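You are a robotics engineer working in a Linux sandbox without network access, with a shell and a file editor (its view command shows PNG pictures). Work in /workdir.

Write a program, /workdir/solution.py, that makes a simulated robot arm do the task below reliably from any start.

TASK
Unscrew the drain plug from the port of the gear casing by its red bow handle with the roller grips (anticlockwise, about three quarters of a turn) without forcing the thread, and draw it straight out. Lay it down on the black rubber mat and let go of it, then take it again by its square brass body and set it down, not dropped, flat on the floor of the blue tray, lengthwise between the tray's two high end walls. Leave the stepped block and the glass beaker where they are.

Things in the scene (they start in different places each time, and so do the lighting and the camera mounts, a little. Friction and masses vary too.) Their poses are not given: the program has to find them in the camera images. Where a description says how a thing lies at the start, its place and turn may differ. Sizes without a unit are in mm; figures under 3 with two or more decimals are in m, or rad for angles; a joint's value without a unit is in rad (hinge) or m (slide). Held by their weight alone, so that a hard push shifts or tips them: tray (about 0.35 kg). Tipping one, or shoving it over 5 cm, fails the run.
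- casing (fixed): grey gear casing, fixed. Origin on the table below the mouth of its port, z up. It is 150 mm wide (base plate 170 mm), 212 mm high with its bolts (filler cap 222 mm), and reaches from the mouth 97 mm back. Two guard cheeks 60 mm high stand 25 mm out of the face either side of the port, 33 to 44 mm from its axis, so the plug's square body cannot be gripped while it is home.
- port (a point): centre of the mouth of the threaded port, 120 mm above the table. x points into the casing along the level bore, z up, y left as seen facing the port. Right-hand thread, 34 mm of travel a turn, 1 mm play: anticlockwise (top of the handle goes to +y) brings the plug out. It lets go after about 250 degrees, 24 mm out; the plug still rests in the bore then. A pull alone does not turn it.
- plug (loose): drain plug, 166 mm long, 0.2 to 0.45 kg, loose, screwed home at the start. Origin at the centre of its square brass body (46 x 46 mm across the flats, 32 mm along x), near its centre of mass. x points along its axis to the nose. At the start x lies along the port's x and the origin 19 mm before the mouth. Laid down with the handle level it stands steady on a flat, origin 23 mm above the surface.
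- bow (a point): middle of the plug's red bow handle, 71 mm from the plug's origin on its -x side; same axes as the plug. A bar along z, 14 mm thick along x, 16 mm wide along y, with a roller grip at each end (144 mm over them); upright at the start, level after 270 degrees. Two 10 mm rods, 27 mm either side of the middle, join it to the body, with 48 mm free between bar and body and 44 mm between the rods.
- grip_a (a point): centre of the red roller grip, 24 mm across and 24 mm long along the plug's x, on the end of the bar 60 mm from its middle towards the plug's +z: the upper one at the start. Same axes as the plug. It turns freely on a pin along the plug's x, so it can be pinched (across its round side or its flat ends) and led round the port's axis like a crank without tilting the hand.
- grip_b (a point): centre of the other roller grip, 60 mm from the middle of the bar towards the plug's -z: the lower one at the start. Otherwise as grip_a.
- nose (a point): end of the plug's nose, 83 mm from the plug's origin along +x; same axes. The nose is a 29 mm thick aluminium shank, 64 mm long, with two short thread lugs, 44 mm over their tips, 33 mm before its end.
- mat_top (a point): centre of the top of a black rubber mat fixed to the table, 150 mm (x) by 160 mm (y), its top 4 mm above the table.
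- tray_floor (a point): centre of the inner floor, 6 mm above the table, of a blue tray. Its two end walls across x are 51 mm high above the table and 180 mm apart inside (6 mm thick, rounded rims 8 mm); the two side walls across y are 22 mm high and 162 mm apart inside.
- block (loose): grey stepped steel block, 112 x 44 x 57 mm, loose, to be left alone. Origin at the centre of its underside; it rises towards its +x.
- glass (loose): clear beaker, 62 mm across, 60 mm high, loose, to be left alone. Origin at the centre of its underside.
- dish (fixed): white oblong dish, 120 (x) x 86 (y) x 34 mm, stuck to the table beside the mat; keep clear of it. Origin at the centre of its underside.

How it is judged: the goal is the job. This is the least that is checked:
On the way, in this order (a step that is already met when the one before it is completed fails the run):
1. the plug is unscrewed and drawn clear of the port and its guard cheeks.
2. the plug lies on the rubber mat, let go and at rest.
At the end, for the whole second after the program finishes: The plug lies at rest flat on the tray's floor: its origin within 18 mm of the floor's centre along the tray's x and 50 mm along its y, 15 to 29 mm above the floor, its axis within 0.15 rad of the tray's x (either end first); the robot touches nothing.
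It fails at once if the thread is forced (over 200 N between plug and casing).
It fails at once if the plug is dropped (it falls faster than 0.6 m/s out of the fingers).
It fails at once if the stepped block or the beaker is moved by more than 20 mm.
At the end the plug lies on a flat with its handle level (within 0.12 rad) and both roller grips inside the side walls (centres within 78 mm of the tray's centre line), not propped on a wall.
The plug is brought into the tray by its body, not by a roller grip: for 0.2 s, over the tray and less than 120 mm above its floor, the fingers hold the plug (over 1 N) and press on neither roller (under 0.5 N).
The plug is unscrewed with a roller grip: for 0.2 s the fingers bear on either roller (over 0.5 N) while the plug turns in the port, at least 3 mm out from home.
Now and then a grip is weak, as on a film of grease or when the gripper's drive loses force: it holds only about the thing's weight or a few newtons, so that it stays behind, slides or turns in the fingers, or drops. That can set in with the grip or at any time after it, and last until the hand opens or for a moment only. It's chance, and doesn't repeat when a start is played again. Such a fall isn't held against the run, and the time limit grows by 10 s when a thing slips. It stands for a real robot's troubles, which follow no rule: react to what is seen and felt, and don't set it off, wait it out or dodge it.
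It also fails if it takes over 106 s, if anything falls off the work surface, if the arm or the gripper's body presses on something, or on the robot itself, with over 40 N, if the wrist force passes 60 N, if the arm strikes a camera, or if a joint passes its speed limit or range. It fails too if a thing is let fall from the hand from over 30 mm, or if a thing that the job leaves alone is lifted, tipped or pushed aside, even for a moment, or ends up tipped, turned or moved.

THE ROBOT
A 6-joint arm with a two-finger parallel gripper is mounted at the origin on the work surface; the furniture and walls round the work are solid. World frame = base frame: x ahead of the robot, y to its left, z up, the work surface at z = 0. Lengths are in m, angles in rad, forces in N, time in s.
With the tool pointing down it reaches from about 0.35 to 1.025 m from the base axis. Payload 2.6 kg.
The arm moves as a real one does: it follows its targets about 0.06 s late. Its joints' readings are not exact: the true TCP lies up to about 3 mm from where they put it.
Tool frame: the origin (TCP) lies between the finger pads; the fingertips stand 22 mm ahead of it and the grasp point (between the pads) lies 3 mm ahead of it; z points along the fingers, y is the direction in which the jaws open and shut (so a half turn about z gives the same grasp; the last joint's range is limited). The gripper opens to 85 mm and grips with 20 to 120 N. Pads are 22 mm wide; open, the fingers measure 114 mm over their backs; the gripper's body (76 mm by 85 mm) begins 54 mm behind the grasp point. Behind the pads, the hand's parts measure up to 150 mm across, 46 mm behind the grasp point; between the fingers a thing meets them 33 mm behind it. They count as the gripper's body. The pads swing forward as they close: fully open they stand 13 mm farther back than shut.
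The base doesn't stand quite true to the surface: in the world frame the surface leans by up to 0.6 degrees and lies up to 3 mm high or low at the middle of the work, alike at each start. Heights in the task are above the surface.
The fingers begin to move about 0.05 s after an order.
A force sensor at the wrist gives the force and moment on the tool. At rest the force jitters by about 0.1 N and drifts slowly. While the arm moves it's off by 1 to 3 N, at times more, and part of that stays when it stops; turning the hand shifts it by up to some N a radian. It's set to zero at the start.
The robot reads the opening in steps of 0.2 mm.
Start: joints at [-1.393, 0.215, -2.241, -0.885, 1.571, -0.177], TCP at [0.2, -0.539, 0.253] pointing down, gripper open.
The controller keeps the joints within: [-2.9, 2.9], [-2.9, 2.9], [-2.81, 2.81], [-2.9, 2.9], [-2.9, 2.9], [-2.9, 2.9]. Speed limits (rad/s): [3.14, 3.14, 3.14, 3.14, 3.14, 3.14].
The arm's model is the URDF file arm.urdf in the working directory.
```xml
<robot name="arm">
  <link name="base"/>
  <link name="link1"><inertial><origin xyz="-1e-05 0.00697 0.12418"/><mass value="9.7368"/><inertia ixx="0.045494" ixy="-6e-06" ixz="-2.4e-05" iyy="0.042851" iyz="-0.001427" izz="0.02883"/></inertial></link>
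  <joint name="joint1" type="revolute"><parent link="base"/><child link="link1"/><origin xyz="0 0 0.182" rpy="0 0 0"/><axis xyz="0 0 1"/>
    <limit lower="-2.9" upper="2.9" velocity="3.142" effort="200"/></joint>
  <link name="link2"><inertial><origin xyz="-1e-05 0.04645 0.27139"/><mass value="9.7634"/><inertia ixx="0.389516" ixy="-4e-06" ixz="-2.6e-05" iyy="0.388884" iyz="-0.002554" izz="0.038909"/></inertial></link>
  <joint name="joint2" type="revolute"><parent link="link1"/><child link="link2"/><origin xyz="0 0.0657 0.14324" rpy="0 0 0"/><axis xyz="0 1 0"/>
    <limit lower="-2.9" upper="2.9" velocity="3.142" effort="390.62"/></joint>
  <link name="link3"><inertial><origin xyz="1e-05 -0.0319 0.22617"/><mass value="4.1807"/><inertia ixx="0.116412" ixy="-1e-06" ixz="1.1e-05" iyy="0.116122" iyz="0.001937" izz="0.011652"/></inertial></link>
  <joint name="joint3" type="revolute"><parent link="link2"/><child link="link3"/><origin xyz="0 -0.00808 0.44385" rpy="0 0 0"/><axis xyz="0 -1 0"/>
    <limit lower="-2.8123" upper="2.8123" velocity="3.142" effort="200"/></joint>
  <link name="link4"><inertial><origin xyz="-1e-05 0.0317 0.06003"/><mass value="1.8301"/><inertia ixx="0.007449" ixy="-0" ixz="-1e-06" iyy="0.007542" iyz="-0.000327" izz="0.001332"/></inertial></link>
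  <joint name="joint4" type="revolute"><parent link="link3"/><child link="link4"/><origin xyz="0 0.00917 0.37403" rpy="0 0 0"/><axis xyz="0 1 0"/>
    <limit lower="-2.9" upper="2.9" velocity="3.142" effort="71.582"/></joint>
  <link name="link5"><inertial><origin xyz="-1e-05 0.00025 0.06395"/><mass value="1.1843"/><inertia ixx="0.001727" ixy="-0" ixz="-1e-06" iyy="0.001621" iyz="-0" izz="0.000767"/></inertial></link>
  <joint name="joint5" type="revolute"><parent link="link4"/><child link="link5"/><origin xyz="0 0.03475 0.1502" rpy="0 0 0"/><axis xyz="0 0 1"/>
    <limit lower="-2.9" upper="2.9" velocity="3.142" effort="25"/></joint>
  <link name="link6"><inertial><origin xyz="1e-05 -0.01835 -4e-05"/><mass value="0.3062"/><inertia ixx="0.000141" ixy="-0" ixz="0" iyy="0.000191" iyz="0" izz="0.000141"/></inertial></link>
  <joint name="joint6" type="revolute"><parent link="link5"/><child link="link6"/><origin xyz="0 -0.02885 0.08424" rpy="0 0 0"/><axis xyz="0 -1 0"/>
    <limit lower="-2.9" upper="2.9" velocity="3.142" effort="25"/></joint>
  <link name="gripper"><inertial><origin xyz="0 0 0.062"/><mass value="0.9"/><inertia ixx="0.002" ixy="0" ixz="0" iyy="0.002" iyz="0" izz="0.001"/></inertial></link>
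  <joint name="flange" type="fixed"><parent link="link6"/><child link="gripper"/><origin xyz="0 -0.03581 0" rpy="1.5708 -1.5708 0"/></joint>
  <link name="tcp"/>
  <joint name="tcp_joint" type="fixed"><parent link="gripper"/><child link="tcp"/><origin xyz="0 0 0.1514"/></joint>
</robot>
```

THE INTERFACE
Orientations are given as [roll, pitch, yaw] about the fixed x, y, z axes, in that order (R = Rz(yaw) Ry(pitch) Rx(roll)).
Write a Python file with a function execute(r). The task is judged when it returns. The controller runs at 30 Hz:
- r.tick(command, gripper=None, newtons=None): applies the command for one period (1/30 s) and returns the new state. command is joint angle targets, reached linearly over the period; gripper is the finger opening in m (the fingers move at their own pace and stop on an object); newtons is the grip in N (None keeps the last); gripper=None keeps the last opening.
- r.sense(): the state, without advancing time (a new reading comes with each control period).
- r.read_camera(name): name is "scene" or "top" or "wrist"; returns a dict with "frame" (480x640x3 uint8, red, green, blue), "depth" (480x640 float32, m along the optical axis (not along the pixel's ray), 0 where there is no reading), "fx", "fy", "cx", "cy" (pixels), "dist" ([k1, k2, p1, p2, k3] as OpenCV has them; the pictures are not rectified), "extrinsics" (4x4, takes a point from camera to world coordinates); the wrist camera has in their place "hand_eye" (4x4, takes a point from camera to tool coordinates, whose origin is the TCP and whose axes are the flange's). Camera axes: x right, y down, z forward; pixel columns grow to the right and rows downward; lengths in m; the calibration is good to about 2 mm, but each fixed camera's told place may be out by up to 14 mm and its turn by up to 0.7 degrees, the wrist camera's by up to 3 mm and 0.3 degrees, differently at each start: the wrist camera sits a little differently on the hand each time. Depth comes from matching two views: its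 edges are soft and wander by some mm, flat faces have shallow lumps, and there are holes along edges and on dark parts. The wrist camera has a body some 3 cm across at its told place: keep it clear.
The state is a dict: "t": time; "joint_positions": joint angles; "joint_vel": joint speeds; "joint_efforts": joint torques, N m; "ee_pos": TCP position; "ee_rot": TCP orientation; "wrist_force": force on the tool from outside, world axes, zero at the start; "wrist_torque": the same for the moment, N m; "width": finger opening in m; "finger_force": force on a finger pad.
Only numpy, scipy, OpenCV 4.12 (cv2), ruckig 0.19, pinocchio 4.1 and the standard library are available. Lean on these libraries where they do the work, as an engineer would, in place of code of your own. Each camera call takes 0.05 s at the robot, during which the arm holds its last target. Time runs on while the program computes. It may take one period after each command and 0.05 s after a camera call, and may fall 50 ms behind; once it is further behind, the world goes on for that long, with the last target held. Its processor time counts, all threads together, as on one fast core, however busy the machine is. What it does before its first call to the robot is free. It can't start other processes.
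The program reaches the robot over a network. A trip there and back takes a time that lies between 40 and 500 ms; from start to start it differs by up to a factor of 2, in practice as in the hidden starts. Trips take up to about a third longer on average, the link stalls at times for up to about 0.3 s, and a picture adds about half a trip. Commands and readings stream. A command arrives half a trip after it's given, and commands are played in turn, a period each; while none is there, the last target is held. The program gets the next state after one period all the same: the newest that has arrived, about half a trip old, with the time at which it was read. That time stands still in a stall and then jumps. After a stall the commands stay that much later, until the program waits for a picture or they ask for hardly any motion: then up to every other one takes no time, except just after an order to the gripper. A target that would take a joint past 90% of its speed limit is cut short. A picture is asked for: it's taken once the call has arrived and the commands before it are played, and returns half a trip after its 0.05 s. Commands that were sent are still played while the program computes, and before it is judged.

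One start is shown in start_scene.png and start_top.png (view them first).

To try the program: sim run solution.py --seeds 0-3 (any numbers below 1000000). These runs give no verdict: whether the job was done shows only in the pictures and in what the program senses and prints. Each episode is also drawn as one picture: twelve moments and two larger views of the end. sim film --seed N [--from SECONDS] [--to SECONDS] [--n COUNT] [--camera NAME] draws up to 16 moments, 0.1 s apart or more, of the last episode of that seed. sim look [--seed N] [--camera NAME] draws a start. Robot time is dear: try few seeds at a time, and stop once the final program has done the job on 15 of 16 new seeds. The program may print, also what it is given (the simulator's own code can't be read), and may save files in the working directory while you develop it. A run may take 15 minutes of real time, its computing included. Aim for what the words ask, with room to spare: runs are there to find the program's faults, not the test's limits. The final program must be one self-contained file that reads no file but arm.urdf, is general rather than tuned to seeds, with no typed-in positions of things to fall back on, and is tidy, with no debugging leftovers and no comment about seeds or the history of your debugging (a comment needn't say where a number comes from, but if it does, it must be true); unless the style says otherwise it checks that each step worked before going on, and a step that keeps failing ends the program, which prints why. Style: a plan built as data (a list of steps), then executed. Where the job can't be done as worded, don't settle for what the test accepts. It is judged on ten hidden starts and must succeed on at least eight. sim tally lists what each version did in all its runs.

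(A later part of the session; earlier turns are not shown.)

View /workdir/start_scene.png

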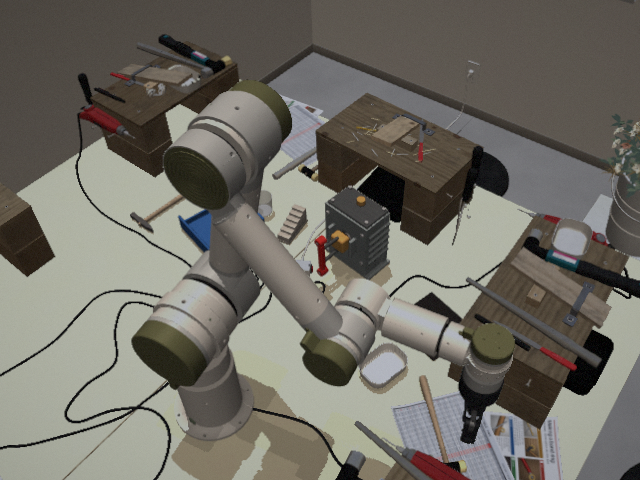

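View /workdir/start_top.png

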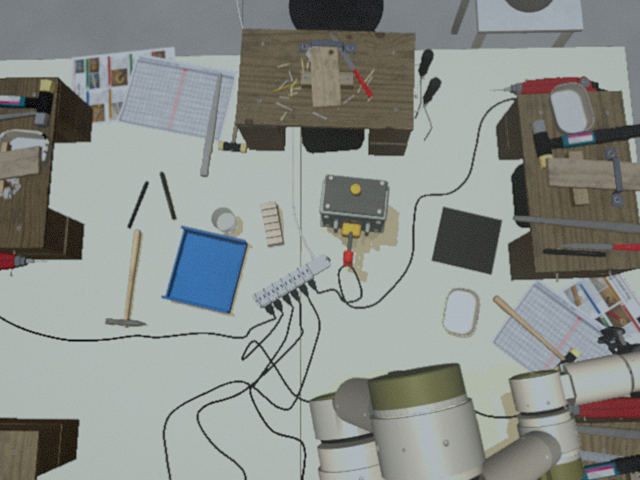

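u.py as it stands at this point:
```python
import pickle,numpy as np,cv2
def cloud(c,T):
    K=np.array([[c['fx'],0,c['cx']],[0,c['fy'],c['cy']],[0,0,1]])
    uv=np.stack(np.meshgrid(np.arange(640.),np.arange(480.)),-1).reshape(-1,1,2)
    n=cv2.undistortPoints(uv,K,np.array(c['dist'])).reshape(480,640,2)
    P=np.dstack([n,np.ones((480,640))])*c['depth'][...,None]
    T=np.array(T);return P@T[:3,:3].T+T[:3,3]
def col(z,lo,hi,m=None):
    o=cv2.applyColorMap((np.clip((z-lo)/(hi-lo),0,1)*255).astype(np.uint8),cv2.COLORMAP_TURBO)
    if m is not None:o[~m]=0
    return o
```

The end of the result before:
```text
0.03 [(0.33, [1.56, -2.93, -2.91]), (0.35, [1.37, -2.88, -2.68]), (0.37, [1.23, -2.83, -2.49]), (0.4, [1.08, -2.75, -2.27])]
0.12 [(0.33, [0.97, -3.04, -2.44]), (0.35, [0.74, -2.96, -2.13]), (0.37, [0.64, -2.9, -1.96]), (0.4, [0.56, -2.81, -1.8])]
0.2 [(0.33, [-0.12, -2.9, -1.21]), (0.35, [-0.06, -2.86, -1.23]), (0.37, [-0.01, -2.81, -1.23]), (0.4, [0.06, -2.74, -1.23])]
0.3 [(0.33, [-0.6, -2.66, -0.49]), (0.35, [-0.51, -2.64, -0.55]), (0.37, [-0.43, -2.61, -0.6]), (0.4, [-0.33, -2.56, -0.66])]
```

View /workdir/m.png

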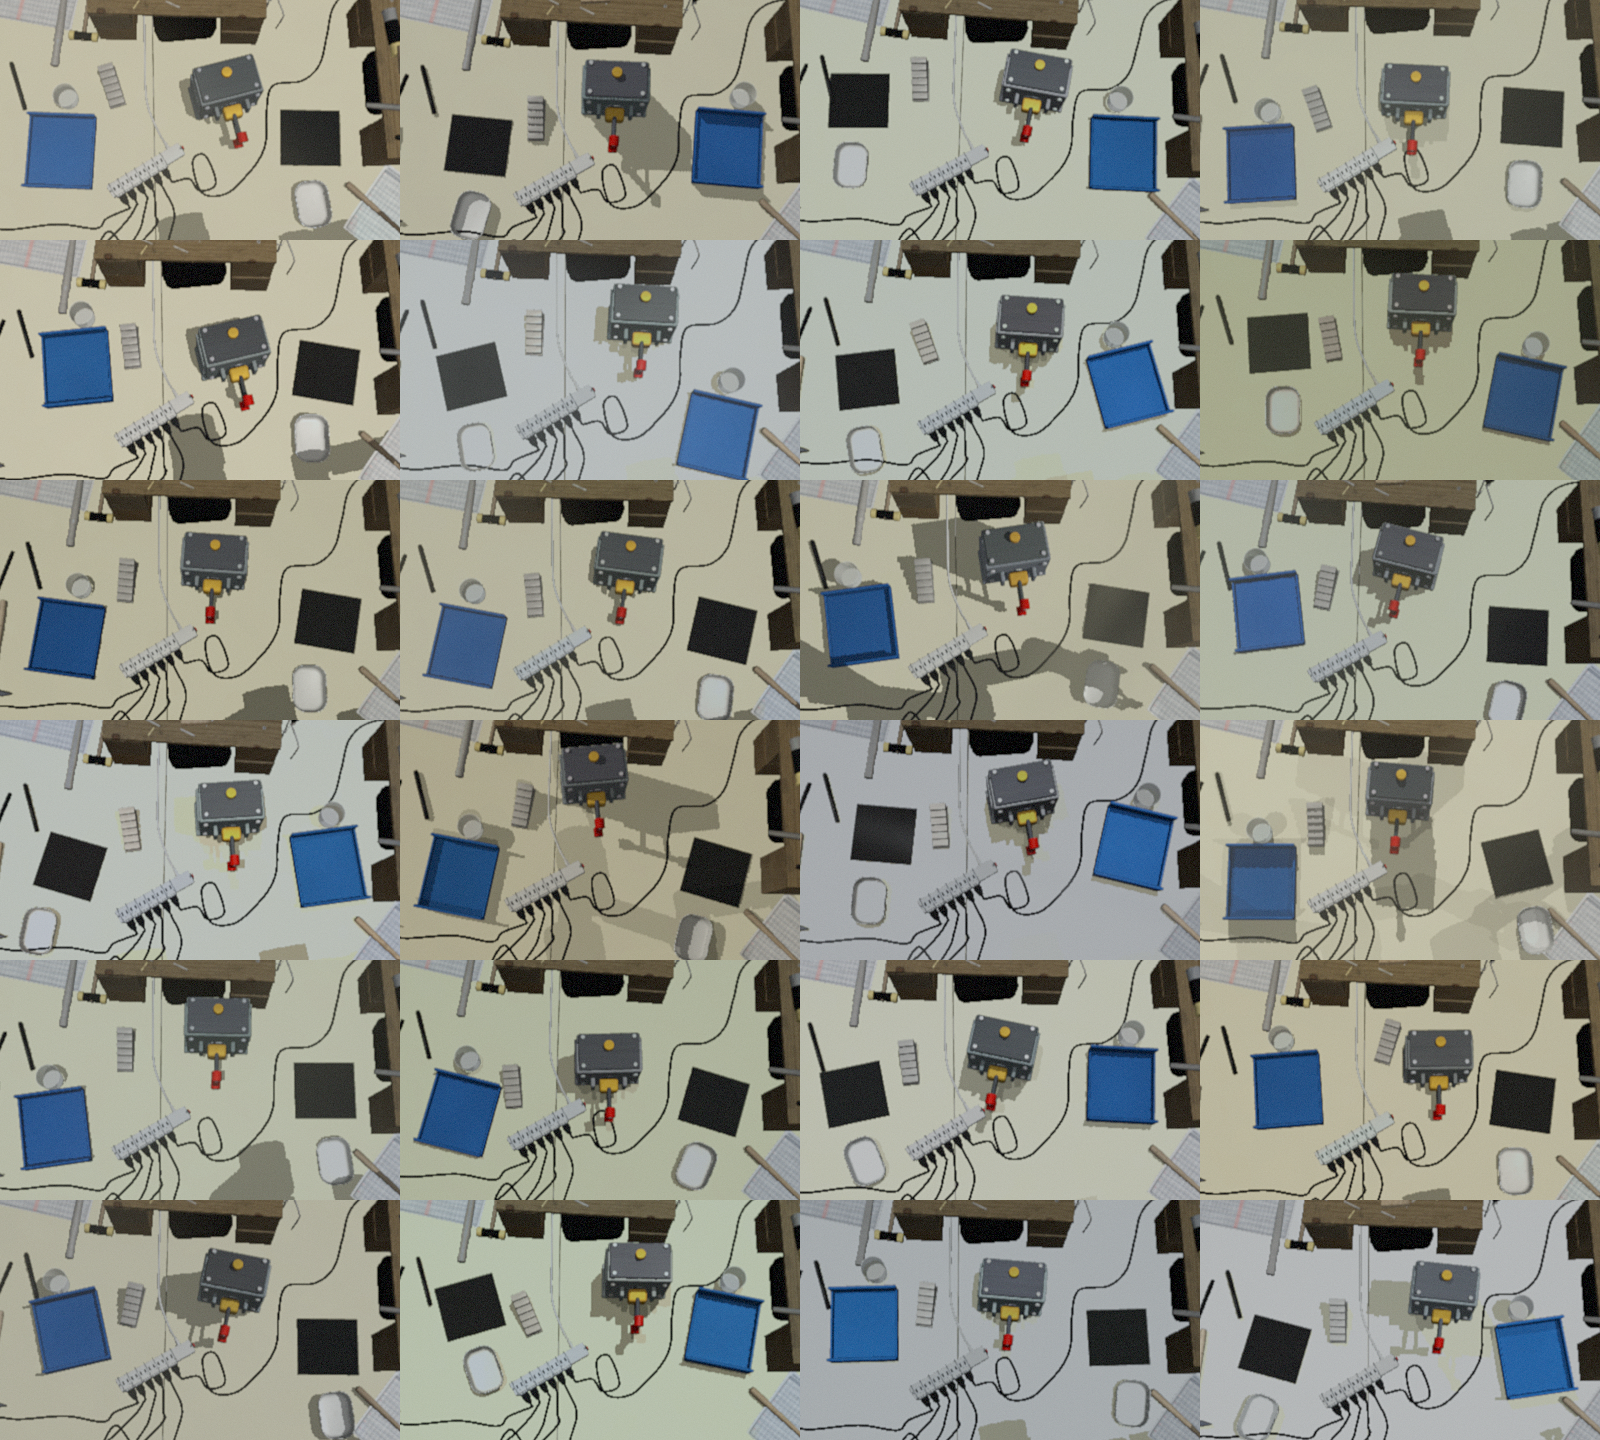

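```bash
cd /workdir; cat > solution.py <<'E'
"""Unscrew the drain plug, lay it on the mat, then set it down in the tray.

The top camera finds things roughly and the wrist camera measures them. The plug is cranked
from above by the flat ends of its rollers, a quarter turn with one and a half turn with the
other. That brings its body clear of the guard cheeks, and it is drawn out and carried by the
body. PLAN, at the end of the file, lists the steps.

Poses are 4x4 matrices. The plug's frame here has x towards the nose and y along the bar, so
that z is up when it lies flat. Units: m, rad, N, s.
"""
from collections import Counter, namedtuple

import cv2
import numpy as np
import pinocchio as pin
import ruckig
from scipy.optimize import least_squares
from scipy.spatial.transform import Rotation

cv2.setNumThreads(1)

PERIOD = 1 / 30
UP = np.array([0.0, 0.0, 1.0])

# Plug and port
BODY_HALF = np.array([0.016, 0.023, 0.023])
BODY_WIDTH = 0.046
BOW_BACK = 0.071
CRANK_RADIUS = 0.060
ROLLER_SIZE = 0.024
NOSE_AHEAD = 0.083
SHANK_RADIUS = 0.0145
HOME_GAP = 0.019
LEAD = 0.034 / (2 * np.pi)
FULL_TURN = 1.5 * np.pi
CHEEK_REACH = 0.025
CASING_CENTRE = np.array([0.046, 0.0, -0.014])      # in the port's frame
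CASING_HALF = np.array([0.051, 0.080, 0.106])

# Mat and tray
MAT_SIZE = np.array([0.150, 0.160])
MAT_TOP = 0.004
TRAY_FLOOR = 0.006
TRAY_INNER_HALF = np.array([0.090, 0.081])

# Hand
OPEN = 0.085
PAD_HALF_WIDTH = 0.011
ROLLER_DEPTH = 0.006        # how far ahead of the TCP the gripped part's centre lies
BODY_DEPTH = 0.005
ROLLER_GRIP, BODY_GRIP, LIGHT_GRIP = 40, 80, 20
FORCE_LIMIT = 30.0

# Heights of the TCP
SURVEY_HEIGHT = 0.31
LANE_HEIGHT = 0.19
HOVER_HEIGHT = 0.13


class StepFailed(Exception):
    """A step did not have the effect it should."""


# ---------------------------------------------------------------- geometry

def unit(v):
    return v / np.linalg.norm(v)


def pose(position, rotation=np.eye(3)):
    result = np.eye(4)
    result[:3, :3], result[:3, 3] = rotation, position
    return result


def shift(x=0.0, y=0.0, z=0.0):
    return pose([x, y, z])


def spin(axis, angle):
    return pose(np.zeros(3), Rotation.from_euler(axis, angle).as_matrix())


def level_frame(origin, ahead, up=UP):
    """Frame with z along `up` and x as near to `ahead` as that allows."""
    y = unit(np.cross(up, ahead))
    return pose(origin, np.column_stack([np.cross(y, up), y, up]))


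def at_height(frame, height):
    return shift(z=height - frame[2, 3]) @ frame


def to_world(frame, points):
    return np.asarray(points) @ frame[:3, :3].T + frame[:3, 3]


def to_local(frame, points):
    return (np.asarray(points) - frame[:3, 3]) @ frame[:3, :3]


def angle_between(a, b):
    return np.linalg.norm(pin.log3(a[:3, :3].T @ b[:3, :3]))


def blend(a, b, s):
    turn = pin.exp3(s * pin.log3(a[:3, :3].T @ b[:3, :3]))
    return pose(a[:3, 3] + s * (b[:3, 3] - a[:3, 3]), a[:3, :3] @ turn)


HAND_DOWN = spin("x", np.pi)                        # jaws along y, camera towards +x
HAND_ACROSS = spin("z", np.pi / 2) @ HAND_DOWN      # jaws along x, camera towards +y


def box_distance(excess):
    """Signed distance to a box, from how far each coordinate exceeds the half size."""
    return np.linalg.norm(np.maximum(excess, 0), axis=-1) + np.minimum(excess.max(-1), 0)


def rounded_box(points, half, radius):
    return box_distance(np.abs(points) - half + radius) - radius


def body_distance(points):
    return rounded_box(points, BODY_HALF, 0.007)


def handle_distance(points):
    p = np.abs(points + [BOW_BACK, 0, 0])
    roller = np.column_stack([p[:, 0], np.hypot(p[:, 1] - CRANK_RADIUS, p[:, 2])])
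    return np.minimum(rounded_box(p, [0.007, CRANK_RADIUS, 0.008], 0.003),
                      box_distance(roller - ROLLER_SIZE / 2))


def shank_distance(points):
    return box_distance(np.column_stack([np.abs(points[:, 0] - NOSE_AHEAD / 2) - NOSE_AHEAD / 2,
                                         np.hypot(points[:, 1], points[:, 2]) - SHANK_RADIUS]))


def tray_distance(points):
    p = np.column_stack([np.abs(points[:, :2]), points[:, 2]])
    ends = rounded_box(p - [0.093, 0, 0], [0.003, 0.087, 0.041], 0)
    rims = rounded_box(p - [0.093, 0, 0.041], [0.004, 0.091, 0.004], 0.004)
    sides = rounded_box(p - [0, 0.084, 0], [0.093, 0.003, 0.016], 0.002)
    return np.minimum.reduce([p[:, 2], ends, rims, sides])


def sample(points, count):
    return points[::max(1, len(points) // count)]


def fit_plane(points, bands):
    """Plane z = f(x, y) through the bulk of the points, as (point on it, unit normal)."""
    terms = np.column_stack([points[:, :2], np.ones(len(points))])
    slope = np.array([0, 0, np.median(points[:, 2])])
    for band in bands:
        near = np.abs(terms @ slope - points[:, 2]) < band
        slope = np.linalg.lstsq(terms[near], points[near, 2], rcond=None)[0]
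    return points[near].mean(0), unit(np.array([-slope[0], -slope[1], 1]))


def fit_pose(guess, parts, free=(0, 1, 2, 3, 4, 5)):
    """Fit (distance function, points) pairs; gives the pose and the share of points on it."""
    def moved(values):
        step = np.zeros(6)
        step[list(free)] = values
        return guess @ pose(step[:3] * 0.01, pin.exp3(step[3:] * 0.1))

    def misses_mm(values):
        frame = moved(values)
        return 1000 * np.concatenate([distance(to_local(frame, p)) for distance, p in parts])

    rough = least_squares(misses_mm, np.zeros(len(free)), loss="soft_l1", ftol=1e-3, max_nfev=25)
    fine = least_squares(misses_mm, rough.x, loss="cauchy", f_scale=0.7, ftol=1e-4, max_nfev=25)
    return moved(fine.x), np.mean(np.abs(fine.fun) < 2)


# ---------------------------------------------------------------- vision

class View:
    """One picture: colour masks, and its pixels as points in the world."""

    def __init__(self, shot, camera_pose):
        self.pose = np.asarray(camera_pose)
        self.eye = self.pose[:3, 3]
        self.depth = shot["depth"]
        self.matrix = np.array([[shot["fx"], 0, shot["cx"]], [0, shot["fy"], shot["cy"]], [0, 0, 1]])
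        self.distortion = np.asarray(shot["dist"], float)
        hue, saturation, self.value = cv2.split(cv2.cvtColor(shot["frame"], cv2.COLOR_RGB2HSV))
        lit = self.value > 25
        self.red = lit & ((hue < 8) | (hue > 170)) & (saturation > 120)
        self.brass = lit & (hue > 12) & (hue < 36) & (saturation > 105)
        self.blue = lit & (hue > 96) & (hue < 122) & (saturation > 90)

    def rays(self, pixels):
        flat = cv2.undistortPoints(pixels.reshape(-1, 1, 2).astype(float), self.matrix, self.distortion)
        return np.column_stack([flat[:, 0], np.ones(len(flat))]) @ self.pose[:3, :3].T

    def points(self, mask=True, stride=1):
        rows, columns = stride * np.array(np.nonzero((mask & (self.depth > 0))[::stride, ::stride]))
        if not len(rows):
            return np.empty((0, 3))
        return self.eye + self.rays(np.column_stack([columns, rows])) * self.depth[rows, columns, None]

    def on_plane(self, pixels, origin, normal):
        rays = self.rays(pixels)
        return self.eye + rays * ((origin - self.eye) @ normal / (rays @ normal))[:, None]

    def behind(self, point, distance):
        return point + distance * unit(point - self.eye)

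    def table(self):
        points = self.points(~self.blue, stride=5)
        points = points[np.abs(points[:, 2]) < 0.035]
        if len(points) < 200:
            raise StepFailed("the table is not in view")
        return fit_plane(points, (0.012, 0.005, 0.003, 0.002))


def shrink(mask, size):
    return cv2.erode(mask.astype(np.uint8), np.ones((size, size), np.uint8)) > 0


def clusters(points, cell):
    """Groups of points that hang together as seen from above, the largest first."""
    if not len(points):
        return []
    cells = ((points[:, :2] - points[:, :2].min(0)) / cell).astype(int)
    grid = np.zeros(cells.max(0) + 1, np.uint8)
    grid[tuple(cells.T)] = 1
    labels = cv2.connectedComponents(grid)[1][tuple(cells.T)]
    return [points[labels == label] for label, _ in Counter(labels.tolist()).most_common(12)]


def rectangle(points):
    """Smallest rectangle round the points: centre, sides, and its direction nearest to x."""
    centre, sides, degrees = cv2.minAreaRect((1000 * points[:, :2]).astype(np.float32))
    yaw = np.radians((degrees + 45) % 90 - 45)
    return (np.r_[np.array(centre) / 1000, np.median(points[:, 2])], np.sort(sides) / 1000,
            np.array([np.cos(yaw), np.sin(yaw), 0]))


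def find_mat(view):
    """The dark patch that has the mat's outline. Glare and shadows call for several thresholds."""
    origin, normal = view.table()
    best, least = None, 0.03
    for share in (0.25, 0.35, 0.45, 0.55, 0.65, 0.75, 0.85):
        dark = (view.value < share * np.percentile(view.value[::8, ::8], 70)) & ~view.blue
        dark = cv2.morphologyEx(dark.astype(np.uint8), cv2.MORPH_CLOSE, np.ones((3, 3), np.uint8))
        dark = cv2.morphologyEx(dark, cv2.MORPH_OPEN, np.ones((21, 21), np.uint8))
        for contour in cv2.findContours(dark, cv2.RETR_EXTERNAL, cv2.CHAIN_APPROX_SIMPLE)[0]:
            outline = view.on_plane(contour, origin + MAT_TOP * normal, normal)
            centre, sides, ahead = rectangle(outline)
            unfilled = sides.prod() - cv2.contourArea(outline[:, :2].astype(np.float32))
            misfit = np.abs(sides - MAT_SIZE).sum() + 0.1 * unfilled / MAT_SIZE.prod()
            if misfit < least:
                best, least = level_frame(centre, ahead, normal), misfit
    return best


def find_tray(view):
    """Rough frame of the tray's floor, x towards a high wall."""
    origin, normal = view.table()
    points = view.points(view.blue, stride=2)
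    for group in clusters(points[np.abs((points - origin) @ normal - 0.025) < 0.04], 0.012):
        centre, sides, ahead = rectangle(group)
        if np.abs(sides - [0.178, 0.194]).max() < 0.03:
            frame = level_frame(centre, ahead, normal)
            local = to_local(frame, group)
            reach = np.abs(local[local[:, 2] > np.percentile(local[:, 2], 95), :2]).mean(0)
            return frame if reach[0] > reach[1] else frame @ spin("z", np.pi / 2)
    raise StepFailed("the tray is not in view")


def fit_tray(view, guess):
    points = view.points(shrink(view.blue, 3), stride=2)
    local = to_local(guess, points)
    near = np.abs(local).max(1) < 0.125
    walls, floor = points[near & (local[:, 2] > 0.007)], points[near & (local[:, 2] <= 0.007)]
    if min(len(walls), len(floor)) < 200:
        raise StepFailed("too little of the tray is in view")
    frame, share = fit_pose(guess, [(tray_distance, np.vstack([sample(walls, 700), sample(floor, 300)]))])
    if share < 0.65:
        raise StepFailed("the tray does not match its model")
    return frame


def plug_sightings(view, margin, stride):
    """Each (brass points, red points) pair that is placed as the plug's body and handle are."""
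    def coloured(mask):
        points = view.points(shrink(mask, margin), stride)
        return points[(points[:, 2] > 0.012) & (points[:, 2] < 0.205)]

    red = coloured(view.red)
    for brass in clusters(coloured(view.brass), 0.006):
        centre = np.median(brass, axis=0)
        body = brass[np.linalg.norm(brass - centre, axis=1) < 0.045]
        handle = red[np.abs(np.linalg.norm(red - centre, axis=1) - 0.09) < 0.045]
        if min(len(body), len(handle)) >= 30 and len(body) > 0.7 * len(brass):
            yield body, handle


def spot_plug(view):
    """Rough level frame of the plug, from the top camera."""
    for body, handle in plug_sightings(view, 1, 1):
        centre = np.median(body, axis=0)
        if centre[2] < 0.18:
            return level_frame(view.behind(centre, 0.02), centre - handle.mean(0))
    raise StepFailed("the top camera does not see the plug")


def fit_plug(view):
    """Pose of the plug from a close view of its body and handle."""
    for body, handle in plug_sightings(view, 5, 2):
        spread = handle[np.unique(np.round(handle / 0.005), axis=0, return_index=True)[1]]
        bar = np.linalg.svd(spread - spread.mean(0), full_matrices=False)[2][0]
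        centre = view.behind(body.mean(0), 0.02)
        ahead = centre - view.behind(spread.mean(0), 0.008)
        guess = level_frame(centre, ahead, unit(np.cross(ahead, bar)))
        plug, share = fit_pose(guess, [(body_distance, sample(body, 400)),
                                       (handle_distance, sample(handle, 400))])
        if share > 0.75:
            return plug if plug[2, 2] >= 0 else plug @ spin("x", np.pi)
    raise StepFailed("the wrist camera does not see the plug")


def fit_held_plug(view, tool, expected):
    """Pose of the plug between the pads, where it can only have slid or swung in their plane."""
    def between_pads(mask, half_width, reach):
        points = view.points(mask & (view.depth < 0.22), stride=3)
        local = to_local(tool, points)
        return points[(np.abs(local[:, 1]) < half_width) & (np.linalg.norm(local, axis=1) < reach)]

    body = between_pads(shrink(view.brass, 7), 0.021, 0.06)
    if len(body) < 50:
        return None
    centre = view.behind(body.mean(0), 0.02)
    if expected[:3, 0] @ tool[:3, 0] > 0:
        end = between_pads(shrink(~view.brass, 7), 0.011, 0.10)
        end, distance, sign = end[to_local(tool, end)[:, 0] > 0.02], shank_distance, 1
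    else:
        end, distance, sign = between_pads(shrink(view.red, 7), 0.04, 0.11), handle_distance, -1
    if len(end) < 50:
        return None
    bar = expected[:3, 1]
    ahead = sign * (view.behind(end.mean(0), 0.011) - centre)
    centre = centre - bar * (bar @ (centre - tool[:3, 3]))
    plug, share = fit_pose(level_frame(centre, ahead - bar * (bar @ ahead), unit(np.cross(ahead, bar))),
                           [(body_distance, sample(body, 400)), (distance, sample(end, 400))],
                           free=(0, 2, 4))
    return plug if share > 0.65 else None


def fit_port(view, plug):
    """Frame of the port, from the plug at home, the casing's face and the table."""
    normal = view.table()[1]
    port = level_frame(plug[:3, 3], plug[:3, 0], normal) @ shift(x=HOME_GAP)
    local = to_local(port, view.points(stride=2))
    face = local[np.all(np.abs(local - [0.001, 0, -0.02]) < [0.006, 0.07, 0.08], axis=1)]
    if len(face) < 300:
        raise StepFailed("the casing's face is not behind the plug")
    facing = fit_plane(face[:, [1, 2, 0]], (0.004, 0.002, 0.001, 0.001))[1][[2, 0, 1]]
    return level_frame(port[:3, 3], port[:3, :3] @ facing + port[:3, 0], normal)


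# ---------------------------------------------------------------- the arm

def progress(length, speed, acceleration):
    """Share of a path covered after each period of a smooth move from rest to rest."""
    length = max(length, 1e-5)
    move, trajectory = ruckig.InputParameter(1), ruckig.Trajectory(1)
    move.target_position = [length]
    move.max_velocity, move.max_acceleration, move.max_jerk = [speed], [acceleration], [10 * acceleration]
    ruckig.Ruckig(1).calculate(move, trajectory)
    times = np.linspace(0, trajectory.duration, int(trajectory.duration / PERIOD) + 2)[1:]
    return [trajectory.at_time(t)[0][0] / length for t in times]


class Arm:
    """Motion, gripping and sensing. `target` is the tool pose last commanded."""

    def __init__(self, robot):
        self.model = pin.buildModelFromUrdf("arm.urdf")
        self.data = self.model.createData()
        self.tcp = self.model.getFrameId("tcp")
        self.robot = robot
        self.state = robot.sense()
        self.joints = np.array(self.state["joint_positions"])
        self.target = self.forward(self.joints)
        self.camera_fix = np.eye(4)

    def forward(self, joints):
        pin.framesForwardKinematics(self.model, self.data, np.asarray(joints))
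        return self.data.oMf[self.tcp].homogeneous.copy()

    def inverse(self, goal, margin=0.01):
        """Joint angles for a tool pose in the present posture, or None if out of range."""
        joints = self.joints.copy()
        for _ in range(60):
            now = self.forward(joints)
            error = np.r_[goal[:3, 3] - now[:3, 3], pin.log3(goal[:3, :3] @ now[:3, :3].T)]
            if np.abs(error).max() < 1e-6:
                joints[5] = (joints[5] + np.pi) % (2 * np.pi) - np.pi
                return joints if np.all(np.abs(joints) < self.model.upperPositionLimit - margin) else None
            jacobian = pin.computeFrameJacobian(self.model, self.data, joints, self.tcp,
                                                pin.LOCAL_WORLD_ALIGNED)
            step = np.linalg.solve(jacobian, error)
            joints += step / max(1, np.abs(step).max() / 0.25)
        return None

    def reaches(self, goal):
        return self.inverse(goal, margin=0.03) is not None

    def joints_for(self, goal):
        joints = self.inverse(goal)
        if joints is None:
            raise StepFailed(f"the arm cannot reach {goal[:3, 3].round(3)}")
        return joints

    @property
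    def tool(self):
        return self.forward(self.state["joint_positions"])

    @property
    def force(self):
        return np.array(self.state["wrist_force"])

    def holds(self, size):
        return abs(self.state["width"] - size) < 0.004

    def send(self, joints, opening=None, newtons=None):
        self.joints, self.target = joints, self.forward(joints)
        self.state = self.robot.tick(joints, gripper=opening, newtons=newtons)

    def step_to(self, goal):
        joints = self.joints_for(goal)
        if np.abs(joints - self.joints).max() > 2.7 * PERIOD:
            raise StepFailed("the path asks too much of a joint")
        self.send(joints)

    def wait(self, done, timeout, each=None):
        for _ in range(round(timeout / PERIOD)):
            if done():
                return
            if each:
                each()
            else:
                self.send(self.joints)

    def settle(self):
        """Wait until the readings show the arm at rest on its target."""
        self.wait(lambda: np.abs(self.state["joint_positions"] - self.joints).max() < 0.002
                  and np.abs(self.state["joint_vel"]).max() < 0.012, 1.5)

    def resting_force(self):
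        self.settle()
        readings = []
        for _ in range(3):
            self.send(self.joints)
            readings.append(self.force)
        return np.mean(readings, axis=0)

    def line(self, goal, speed=0.3, guard=None):
        """Straight move. With a guard, a change in force that large turns it back and fails."""
        start = self.target
        zero = self.resting_force() if guard else None
        length = max(np.linalg.norm(goal[:3, 3] - start[:3, 3]), 0.2 * angle_between(start, goal))
        for s in progress(length, speed, 1.0):
            self.step_to(blend(start, goal, s))
            if guard and np.linalg.norm(self.force - zero) > guard:
                self.line(start)
                raise StepFailed("the hand met something on its way")

    def swing(self, goal, speed=1.2):
        """Move in joint space. The light last joint may go faster than the others."""
        start, change = self.joints, self.joints_for(goal) - self.joints
        for s in progress(np.abs(change * [1, 1, 1, 1, 1, 0.55]).max(), speed, 2.5):
            self.send(start + s * change)

    def set_fingers(self, opening, newtons=None):
        self.send(self.joints, opening, newtons)

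    def release(self, opening):
        self.set_fingers(opening)
        self.wait(lambda: self.state["width"] > opening - 0.003, 2.0)

    def pinch(self, size, newtons, each=None):
        """Close on a part of the given size; `each` is run once a period meanwhile."""
        self.set_fingers(0.0, newtons)
        self.wait(lambda: self.state["width"] < size + 0.003, 1.5, each)
        until = self.state["t"] + 0.35
        self.wait(lambda: self.state["t"] > until, 1.0, each)
        if not self.holds(size):
            raise StepFailed(f"the fingers closed to {1000 * self.state['width']:.0f} mm, "
                             f"not {1000 * size:.0f} mm")

    def look(self):
        self.settle()
        shot = self.robot.read_camera("wrist")
        self.send(self.joints)
        return View(shot, self.target @ self.camera_fix @ np.asarray(shot["hand_eye"]))

    def look_from_top(self):
        shot = self.robot.read_camera("top")
        return View(shot, shot["extrinsics"])


class Compliance:
    """Follows poses while slowly giving way to force, so that small errors do not load the port."""

    GAIN = 0.00025      # m/s per N
    DEAD_BAND = 2.5
    MOST = 0.007

    def __init__(self, arm):
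        self.arm = arm
        self.zero = arm.resting_force()
        self.nominal = arm.target
        self.offset = np.zeros(3)

    def hold(self):
        self.follow(self.nominal)

    def follow(self, nominal, drive=np.zeros(3)):
        """One period towards `nominal`, giving way in every direction but `drive`."""
        force = self.arm.force - self.zero
        if np.linalg.norm(force) > FORCE_LIMIT:
            raise StepFailed(f"the plug resists with {np.linalg.norm(force):.0f} N")
        force -= drive * (drive @ force)
        excess = 1 - self.DEAD_BAND / max(np.linalg.norm(force), self.DEAD_BAND)
        self.offset = np.clip(self.offset + self.GAIN * PERIOD * excess * force, -self.MOST, self.MOST)
        self.nominal = nominal
        self.arm.step_to(shift(*self.offset) @ nominal)


# ---------------------------------------------------------------- the job

class Job:
    """What is known about the scene, and the steps that act on it."""

    def __init__(self, robot):
        self.arm = Arm(robot)
        self.port = self.plug = self.mat = self.tray = None
        self.in_hand = None         # the plug's pose in the tool frame

    # -- finding things

    def survey(self):
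        view = self.arm.look_from_top()
        self.plug, self.tray, self.mat = spot_plug(view), find_tray(view), find_mat(view)
        if self.mat is None:
            raise StepFailed("the top camera does not see the mat")

    def calibrate_camera(self):
        """Correct the wrist camera's place from where it sees the open pads."""
        arm = self.arm
        view = arm.look()
        points = to_local(arm.target, view.points(view.depth < 0.17))
        x, y, _ = points[np.abs(points[:, 2] + 0.011) < 0.011].T
        inner = y[(np.abs(x) < 0.006) & (np.abs(np.abs(y) - OPEN / 2) < 0.006)]
        if min(np.sum(inner > 0), np.sum(inner < 0)) < 30:
            raise StepFailed("the wrist camera does not see both pads")
        middle = (np.median(inner[inner > 0]) + np.median(inner[inner < 0])) / 2
        edge = x[(np.abs(np.abs(y - middle) - OPEN / 2 - 0.004) < 0.0015) & (x > 0.005)]
        if len(edge) < 30:
            raise StepFailed("the wrist camera does not see the pads' edges")
        arm.camera_fix = shift(PAD_HALF_WIDTH - np.median(edge), -middle)

    def view_from_above(self, frame):
        arm = self.arm
        arm.line(at_height(arm.target, SURVEY_HEIGHT))
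        arm.swing(shift(frame[0, 3] + 0.03, frame[1, 3] + 0.01, SURVEY_HEIGHT) @ HAND_DOWN)
        return arm.look()

    def measure_mat(self):
        """Where a shadow blurs the mat's outline, the top camera's serves, at the height seen here."""
        view = self.view_from_above(self.mat)
        origin, normal = view.table()
        seen = find_mat(view)
        mat = self.mat if seen is None else seen
        rise = MAT_TOP - (mat[:3, 3] - origin) @ normal
        self.mat = level_frame(mat[:3, 3] + rise * normal, mat[:3, 0], normal)

    def measure_tray(self):
        view = self.view_from_above(self.tray)
        self.tray = fit_tray(view, find_tray(view))

    def measure_mat_and_tray(self):
        places = [(self.mat, self.measure_mat), (self.tray, self.measure_tray)]
        here = self.arm.target[:3, 3]
        for _, measure in sorted(places, key=lambda place: np.linalg.norm(place[0][:3, 3] - here)):
            measure()

    def measure_port(self):
        arm = self.arm
        arm.swing(at_height(self.plug @ shift(-BOW_BACK) @ HAND_ACROSS, SURVEY_HEIGHT))
        view = arm.look()
        self.port = fit_port(view, fit_plug(view))
        view = self.look_at_port()
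        self.port = fit_port(view, self.plug)

    def look_at_port(self):
        """Rise clear of the handle and measure the plug in the port."""
        arm = self.arm
        station = self.port @ shift(-0.10, -0.01, 0.12) @ HAND_ACROSS
        clear = min(arm.target[2, 3] + 0.10, station[2, 3])
        if arm.target[2, 3] < clear - 0.01:
            arm.line(arm.target @ shift(z=arm.target[2, 3] - clear))
        arm.set_fingers(OPEN)
        arm.swing(station)
        view = arm.look()
        self.plug = fit_plug(view)
        return view

    # -- unscrewing

    def travel_out(self):
        return -to_local(self.port, self.plug[:3, 3])[0] - HOME_GAP

    def turn(self):
        """How far the plug is unscrewed: the bar gives the angle, the travel tells half turns apart."""
        _, y, z = self.port[:3, :3].T @ self.plug[:3, 1]
        angle = np.arctan2(y, z)
        return angle + np.pi * round((self.travel_out() / LEAD - angle) / np.pi)

    def crank_to(self, goal):
        """Lead the roller that ends level on the left round the thread, until the turn is `goal`."""
        arm, port = self.arm, self.port
        sweep = goal - self.turn()
        if sweep < 0.12:
            return
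        first = np.pi / 2 - sweep

        def helix(angle):
            return port[:3, :3] @ [-LEAD * angle, CRANK_RADIUS * np.sin(angle), CRANK_RADIUS * np.cos(angle)]

        side = np.sign(self.plug[:3, 1] @ helix(first))
        roller = to_world(self.plug, [-BOW_BACK, side * CRANK_RADIUS, 0])
        grasp = pose(roller, port[:3, :3]) @ HAND_ACROSS @ shift(z=-ROLLER_DEPTH)
        opening = ROLLER_SIZE + 0.018
        try:
            arm.set_fingers(opening)
            arm.line(at_height(grasp, max(grasp[2, 3], self.plug[2, 3] + 0.02) + 0.045))
            arm.line(grasp, 0.08, guard=12)
            hand = Compliance(arm)
            arm.pinch(ROLLER_SIZE, ROLLER_GRIP, hand.hold)
            for s in progress(sweep, 0.7, 1.5):
                angle = first + s * sweep
                tangent = port[:3, :3] @ [0, np.cos(angle), -np.sin(angle)]
                hand.follow(shift(*(helix(angle) - helix(first))) @ grasp, tangent)
                if not arm.holds(ROLLER_SIZE):
                    raise StepFailed("the roller slipped out of the fingers")
        finally:
            arm.release(opening)
            self.look_at_port()
        if goal - self.turn() >= 0.12:
            raise StepFailed(f"the plug has turned only {np.degrees(self.turn()):.0f} degrees")

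    def body_grasp(self, lean, flip=0.0):
        """Tool pose across the body's flats, leaning back from upright by `lean`."""
        bar = self.plug[:3, 1]
        upright = level_frame(self.plug[:3, 3], np.cross(bar, UP), unit(UP - bar * bar[2]))
        return upright @ spin("y", -lean) @ spin("z", flip) @ HAND_DOWN @ shift(z=-BODY_DEPTH)

    def draw_out(self):
        """Take the body, leaning away from the casing; line the plug up with the bore and pull."""
        arm, port = self.arm, self.port
        axis = port[:3, 0]
        grasp = shift(*(-0.002 * axis)) @ self.body_grasp(0.14)
        arm.set_fingers(BODY_WIDTH + 0.02)
        arm.swing(grasp @ shift(z=-0.11))
        arm.line(grasp @ shift(z=-0.05))
        arm.line(grasp, 0.06, guard=12)
        hand = Compliance(arm)
        arm.pinch(BODY_WIDTH, BODY_GRIP, hand.hold)
        self.in_hand = np.linalg.inv(grasp) @ self.plug
        gap = HOME_GAP + self.travel_out()
        aligned = port @ shift(-gap) @ np.linalg.inv(self.in_hand)
        for s in progress(angle_between(grasp, aligned) + 0.02, 0.2, 1.0):
            hand.follow(blend(grasp, aligned, s))
        pull = NOSE_AHEAD + CHEEK_REACH + 0.008 - gap
        while not arm.reaches(shift(*(-pull * axis)) @ aligned) and pull > NOSE_AHEAD + 0.015 - gap:
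            pull -= 0.002
        for s in progress(pull, 0.035, 0.1):
            hand.follow(shift(*(-s * pull * axis)) @ aligned, axis)
        arm.line(self.lane(arm.target))
        self.check_grip()

    # -- carrying

    def lane(self, frame):
        """The pose moved onto the arc round the base on which a held plug clears the casing."""
        corners = to_world(self.port, [[0, y, 0] for y in (-CASING_HALF[1], 0, CASING_HALF[1])])
        radius = max(np.linalg.norm(corners[:, :2], axis=1).min() - 0.125, 0.415)
        return pose(np.r_[radius * unit(frame[:2, 3]), LANE_HEIGHT], frame[:3, :3])

    def travel(self, goal):
        arm = self.arm
        if np.linalg.norm(goal[:2, 3] - arm.target[:2, 3]) > 0.09:
            arm.line(self.lane(arm.target))
            arm.swing(self.lane(goal), 0.9)
        arm.swing(goal, 0.9)

    def check_grip(self):
        arm = self.arm
        view = arm.look()
        seen = fit_held_plug(view, arm.target, arm.target @ self.in_hand)
        if seen is None:
            raise StepFailed("the plug is no longer square in the hand")
        self.in_hand = np.linalg.inv(arm.target) @ seen
        return view

    def resting_pose(self, surface):
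        """Tool pose that has the held plug flat on the middle of the surface, either end first."""
        options = [surface @ shift(z=BODY_HALF[2]) @ spin("z", yaw) @ np.linalg.inv(self.in_hand)
                   for yaw in (0, np.pi)]
        return max(options, key=lambda tool: tool[0, 0] + 0.5 * tool[1, 0])

    def set_down(self, rest):
        """Lower the plug until the surface bears it, and let go."""
        arm = self.arm
        arm.line(at_height(rest, arm.target[2, 3]))
        arm.line(shift(z=0.05) @ rest)
        arm.line(shift(z=0.005) @ rest, 0.05, guard=10)
        zero = arm.resting_force()
        while arm.force[2] - zero[2] < 4:
            if arm.target[2, 3] < rest[2, 3] - 0.008:
                raise StepFailed("no surface was felt under the plug")
            arm.step_to(shift(z=-0.004 * PERIOD) @ arm.target)
        arm.line(at_height(arm.target, arm.tool[2, 3]))
        arm.release(BODY_WIDTH + 0.025)
        self.plug = arm.target @ self.in_hand
        self.in_hand = None
        arm.line(shift(z=0.06) @ arm.target)

    def look_at_lying_plug(self):
        arm = self.arm
        middle = to_world(self.plug, [-0.03, 0, 0])
        arm.set_fingers(OPEN)
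        self.travel(at_height(level_frame(middle, arm.target[:3, 0]) @ shift(-0.02) @ HAND_DOWN, HOVER_HEIGHT))
        view = arm.look()
        self.plug = fit_plug(view)
        return view

    def lay_on_mat(self):
        self.travel(at_height(self.resting_pose(self.mat), HOVER_HEIGHT))
        self.check_grip()
        self.set_down(self.resting_pose(self.mat))
        self.look_at_lying_plug()

    def pick_up(self):
        arm = self.arm
        grasp = self.body_grasp(0)
        arm.set_fingers(BODY_WIDTH + 0.025)
        arm.line(grasp @ shift(z=-0.05))
        arm.line(grasp, 0.06, guard=12)
        arm.pinch(BODY_WIDTH, BODY_GRIP, Compliance(arm).hold)
        self.in_hand = np.linalg.inv(grasp) @ self.plug
        arm.line(at_height(arm.target, HOVER_HEIGHT), 0.15)
        self.check_grip()

    def set_in_tray(self):
        self.travel(at_height(self.resting_pose(self.tray), HOVER_HEIGHT))
        self.tray = fit_tray(self.check_grip(), self.tray)
        self.set_down(self.resting_pose(self.tray))
        self.tray = fit_tray(self.look_at_lying_plug(), self.tray)


def execute(r):
    job = Job(r)
    for f in [job.survey, job.calibrate_camera, job.measure_mat_and_tray, job.measure_port,
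              lambda: job.crank_to(np.pi / 2), lambda: job.crank_to(FULL_TURN), job.draw_out,
              job.lay_on_mat, job.pick_up, job.set_in_tray]:
        f()
E
cat > tail.py <<'E'


# ---- development logging
import pickle as _pk, os as _os, traceback as _tb
np.set_printoptions(suppress=True, precision=1, linewidth=170)
def _f(T): return 'None' if T is None else f"{T[:3,3]*1000} {Rotation.from_matrix(T[:3,:3]).as_euler('xyz',degrees=True)}"
class _R:
    def __init__(s,r): s.r=r; s.log=[]; s.shots=[]; s.tag=''; s.st=None
    def sense(s): s.st=s.r.sense(); return s.st
    def tick(s,q,gripper=None,newtons=None):
        s.st=s.r.tick(q,gripper=gripper,newtons=newtons); s.log.append((s.tag,q,s.st)); return s.st
    def read_camera(s,n):
        c=s.r.read_camera(n); s.shots.append(dict(c,name=n,tag=s.tag,t=s.st['t'],tool=s.job.arm.target,fix=s.job.arm.camera_fix)); return c
def _wrap(n):
    f=getattr(Job,n)
    def g(j,*a,**k):
        R=j.arm.robot; R.job=j; old=R.tag; R.tag=n; i=len(R.log)
        try: return f(j,*a,**k)
        finally:
            R.tag=old; F=[np.linalg.norm(l[2]['wrist_force']) for l in R.log[i:]] or [0]
            m={'measure_port':lambda:_f(j.port),'measure_mat':lambda:_f(j.mat),'measure_tray':lambda:_f(j.tray),
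               'crank_to':lambda:f"turn {np.degrees(j.turn()):.1f} "+_f(np.linalg.inv(j.port)@j.plug),'check_grip':lambda:_f(j.in_hand),
               'lay_on_mat':lambda:_f(np.linalg.inv(j.mat)@j.plug),'set_in_tray':lambda:_f(np.linalg.inv(j.tray)@j.plug)+' tray '+_f(j.tray),'recover':lambda:_f(j.plug)}.get(n,lambda:'')()
            if _V or n not in('survey','check_grip','measure_mat'): print(f"   #{R.st['t']:.1f} {n} F{max(F):.0f} {m}")
    setattr(Job,n,g)
    return f,g
_V=_os.path.exists('verbose')
_m=dict(_wrap(n) for n in 'survey measure_mat measure_tray measure_port crank_to draw_out check_grip lay_on_mat pick_up set_in_tray recover'.split() if hasattr(Job,n))
if 'PLAN' in globals(): PLAN[:]=[s._replace(action=_m.get(s.action,s.action)) for s in PLAN]
_ex=execute
def execute(r):
    R=_R(r)
    try: _ex(R)
    except Exception: print(_tb.format_exc())
    finally:
        n='d/r_%d.pkl'%(int(R.shots[0]['frame'][::40,::40].sum())%100000); print('   log',n,'min q3',round(min(l[1][2] for l in R.log),2)); _pk.dump((R.log,R.shots),open(n,'wb'))
E
cat > go.sh <<'E'
cat solution.py $2 tail.py > dev.py; sim run dev.py --seeds $1
E
cat > shots.py <<'E'
from u import *
import sys
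L,S=pickle.load(open(sys.argv[1],'rb'));S=S[int(sys.argv[2]) if len(sys.argv)>2 else 0:][:16]
I=[cv2.putText(cv2.resize(c['frame'][...,::-1],(480,360)),f"{c['tag']} {c['t']:.1f}",(5,20),0,.6,(0,255,0),2) for c in S];I+=[I[0]*0]*(-len(I)%4)
cv2.imwrite('m.png',np.vstack([np.hstack(I[i:i+4]) for i in range(0,len(I),4)]))
E
cat > t1.py <<'E'
from solution import *
import pickle,time
np.set_printoptions(suppress=True, precision=1, linewidth=170)
def f(T): return 'None' if T is None else f"{T[:3,3]*1000} {Rotation.from_matrix(T[:3,:3]).as_euler('xyz',degrees=True)}"
for i in(1,2):
    D=pickle.load(open(f'd/p1_{i}.pkl','rb'));t=time.time();v=View(D['top'],D['top']['extrinsics']);print(f(spot_plug(v)),f(find_tray(v)),f(find_mat(v)),time.time()-t)
    W=lambda n:View(D[n],D[n]['T']@D[n]['hand_eye'])
    v=W('c2');p=fit_port(v,fit_plug(v));print(f(p),f(fit_tray(W('tray'),find_tray(W('tray')))),f(find_mat(W('mat'))))
    L=to_local(p,v.points())
    for z in range(30,100,10):
        k=(abs(L[:,2]*1000-z)<5)&(abs(L[:,1])<.07)&(L[:,0]>-.03)&(abs(L[:,1])>.028); print(z,np.percentile(L[k,0]*1000,[1,10]) if k.any() else '',end='; ')
    print()
E
python3 t1.py
```

```text
[605.3 -57.1 121.1] [  0.    0.  -10.9] [477.5 370.1  13.1] [  0.1   0.7 -13.4] [ 482.2 -281.1    7.7] [ 0.2  0.7 -2.8] 0.029378890991210938
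[610.9 -61.4 119. ] [ -0.    0.9 -10.1] [460.9 368.   10.1] [  0.2   0.7 -13.1] [ 473.8 -281.1    4.5] [ 0.4  0.8 -4. ]
30 [-24.8 -22.5]; 40 [-18.2  -0.3]; 50 [-5.7 -3.3]; 60 [-6.1 -5.3]; 70 [-0.5 -0.1]; 80 [-0.3  0.2]; 90 [5.  6.6]; 
[549.2 -17.5 112.4] [ 0.   0.  15.4] [ 467.4 -265.3   -3.1] [ 0.6  0.6 -1.4] [503.2 379.6   2.1] [0.6 0.5 1.1] 0.021584749221801758
[569.  -36.3 119.1] [ 0.3  0.7 12.8] [ 476.9 -280.4    7.1] [ 0.4  0.6 -1.4] [508.8 361.2   7.2] [0.1 0.8 1.1]
30 [-24.2 -21.2]; 40 [-2.9 -0.5]; 50 [-5.6 -2.4]; 60 [-5.7 -4.9]; 70 [-0.3  0.1]; 80 [-0.1  0.4]; 90 [5.3 7.3];
```

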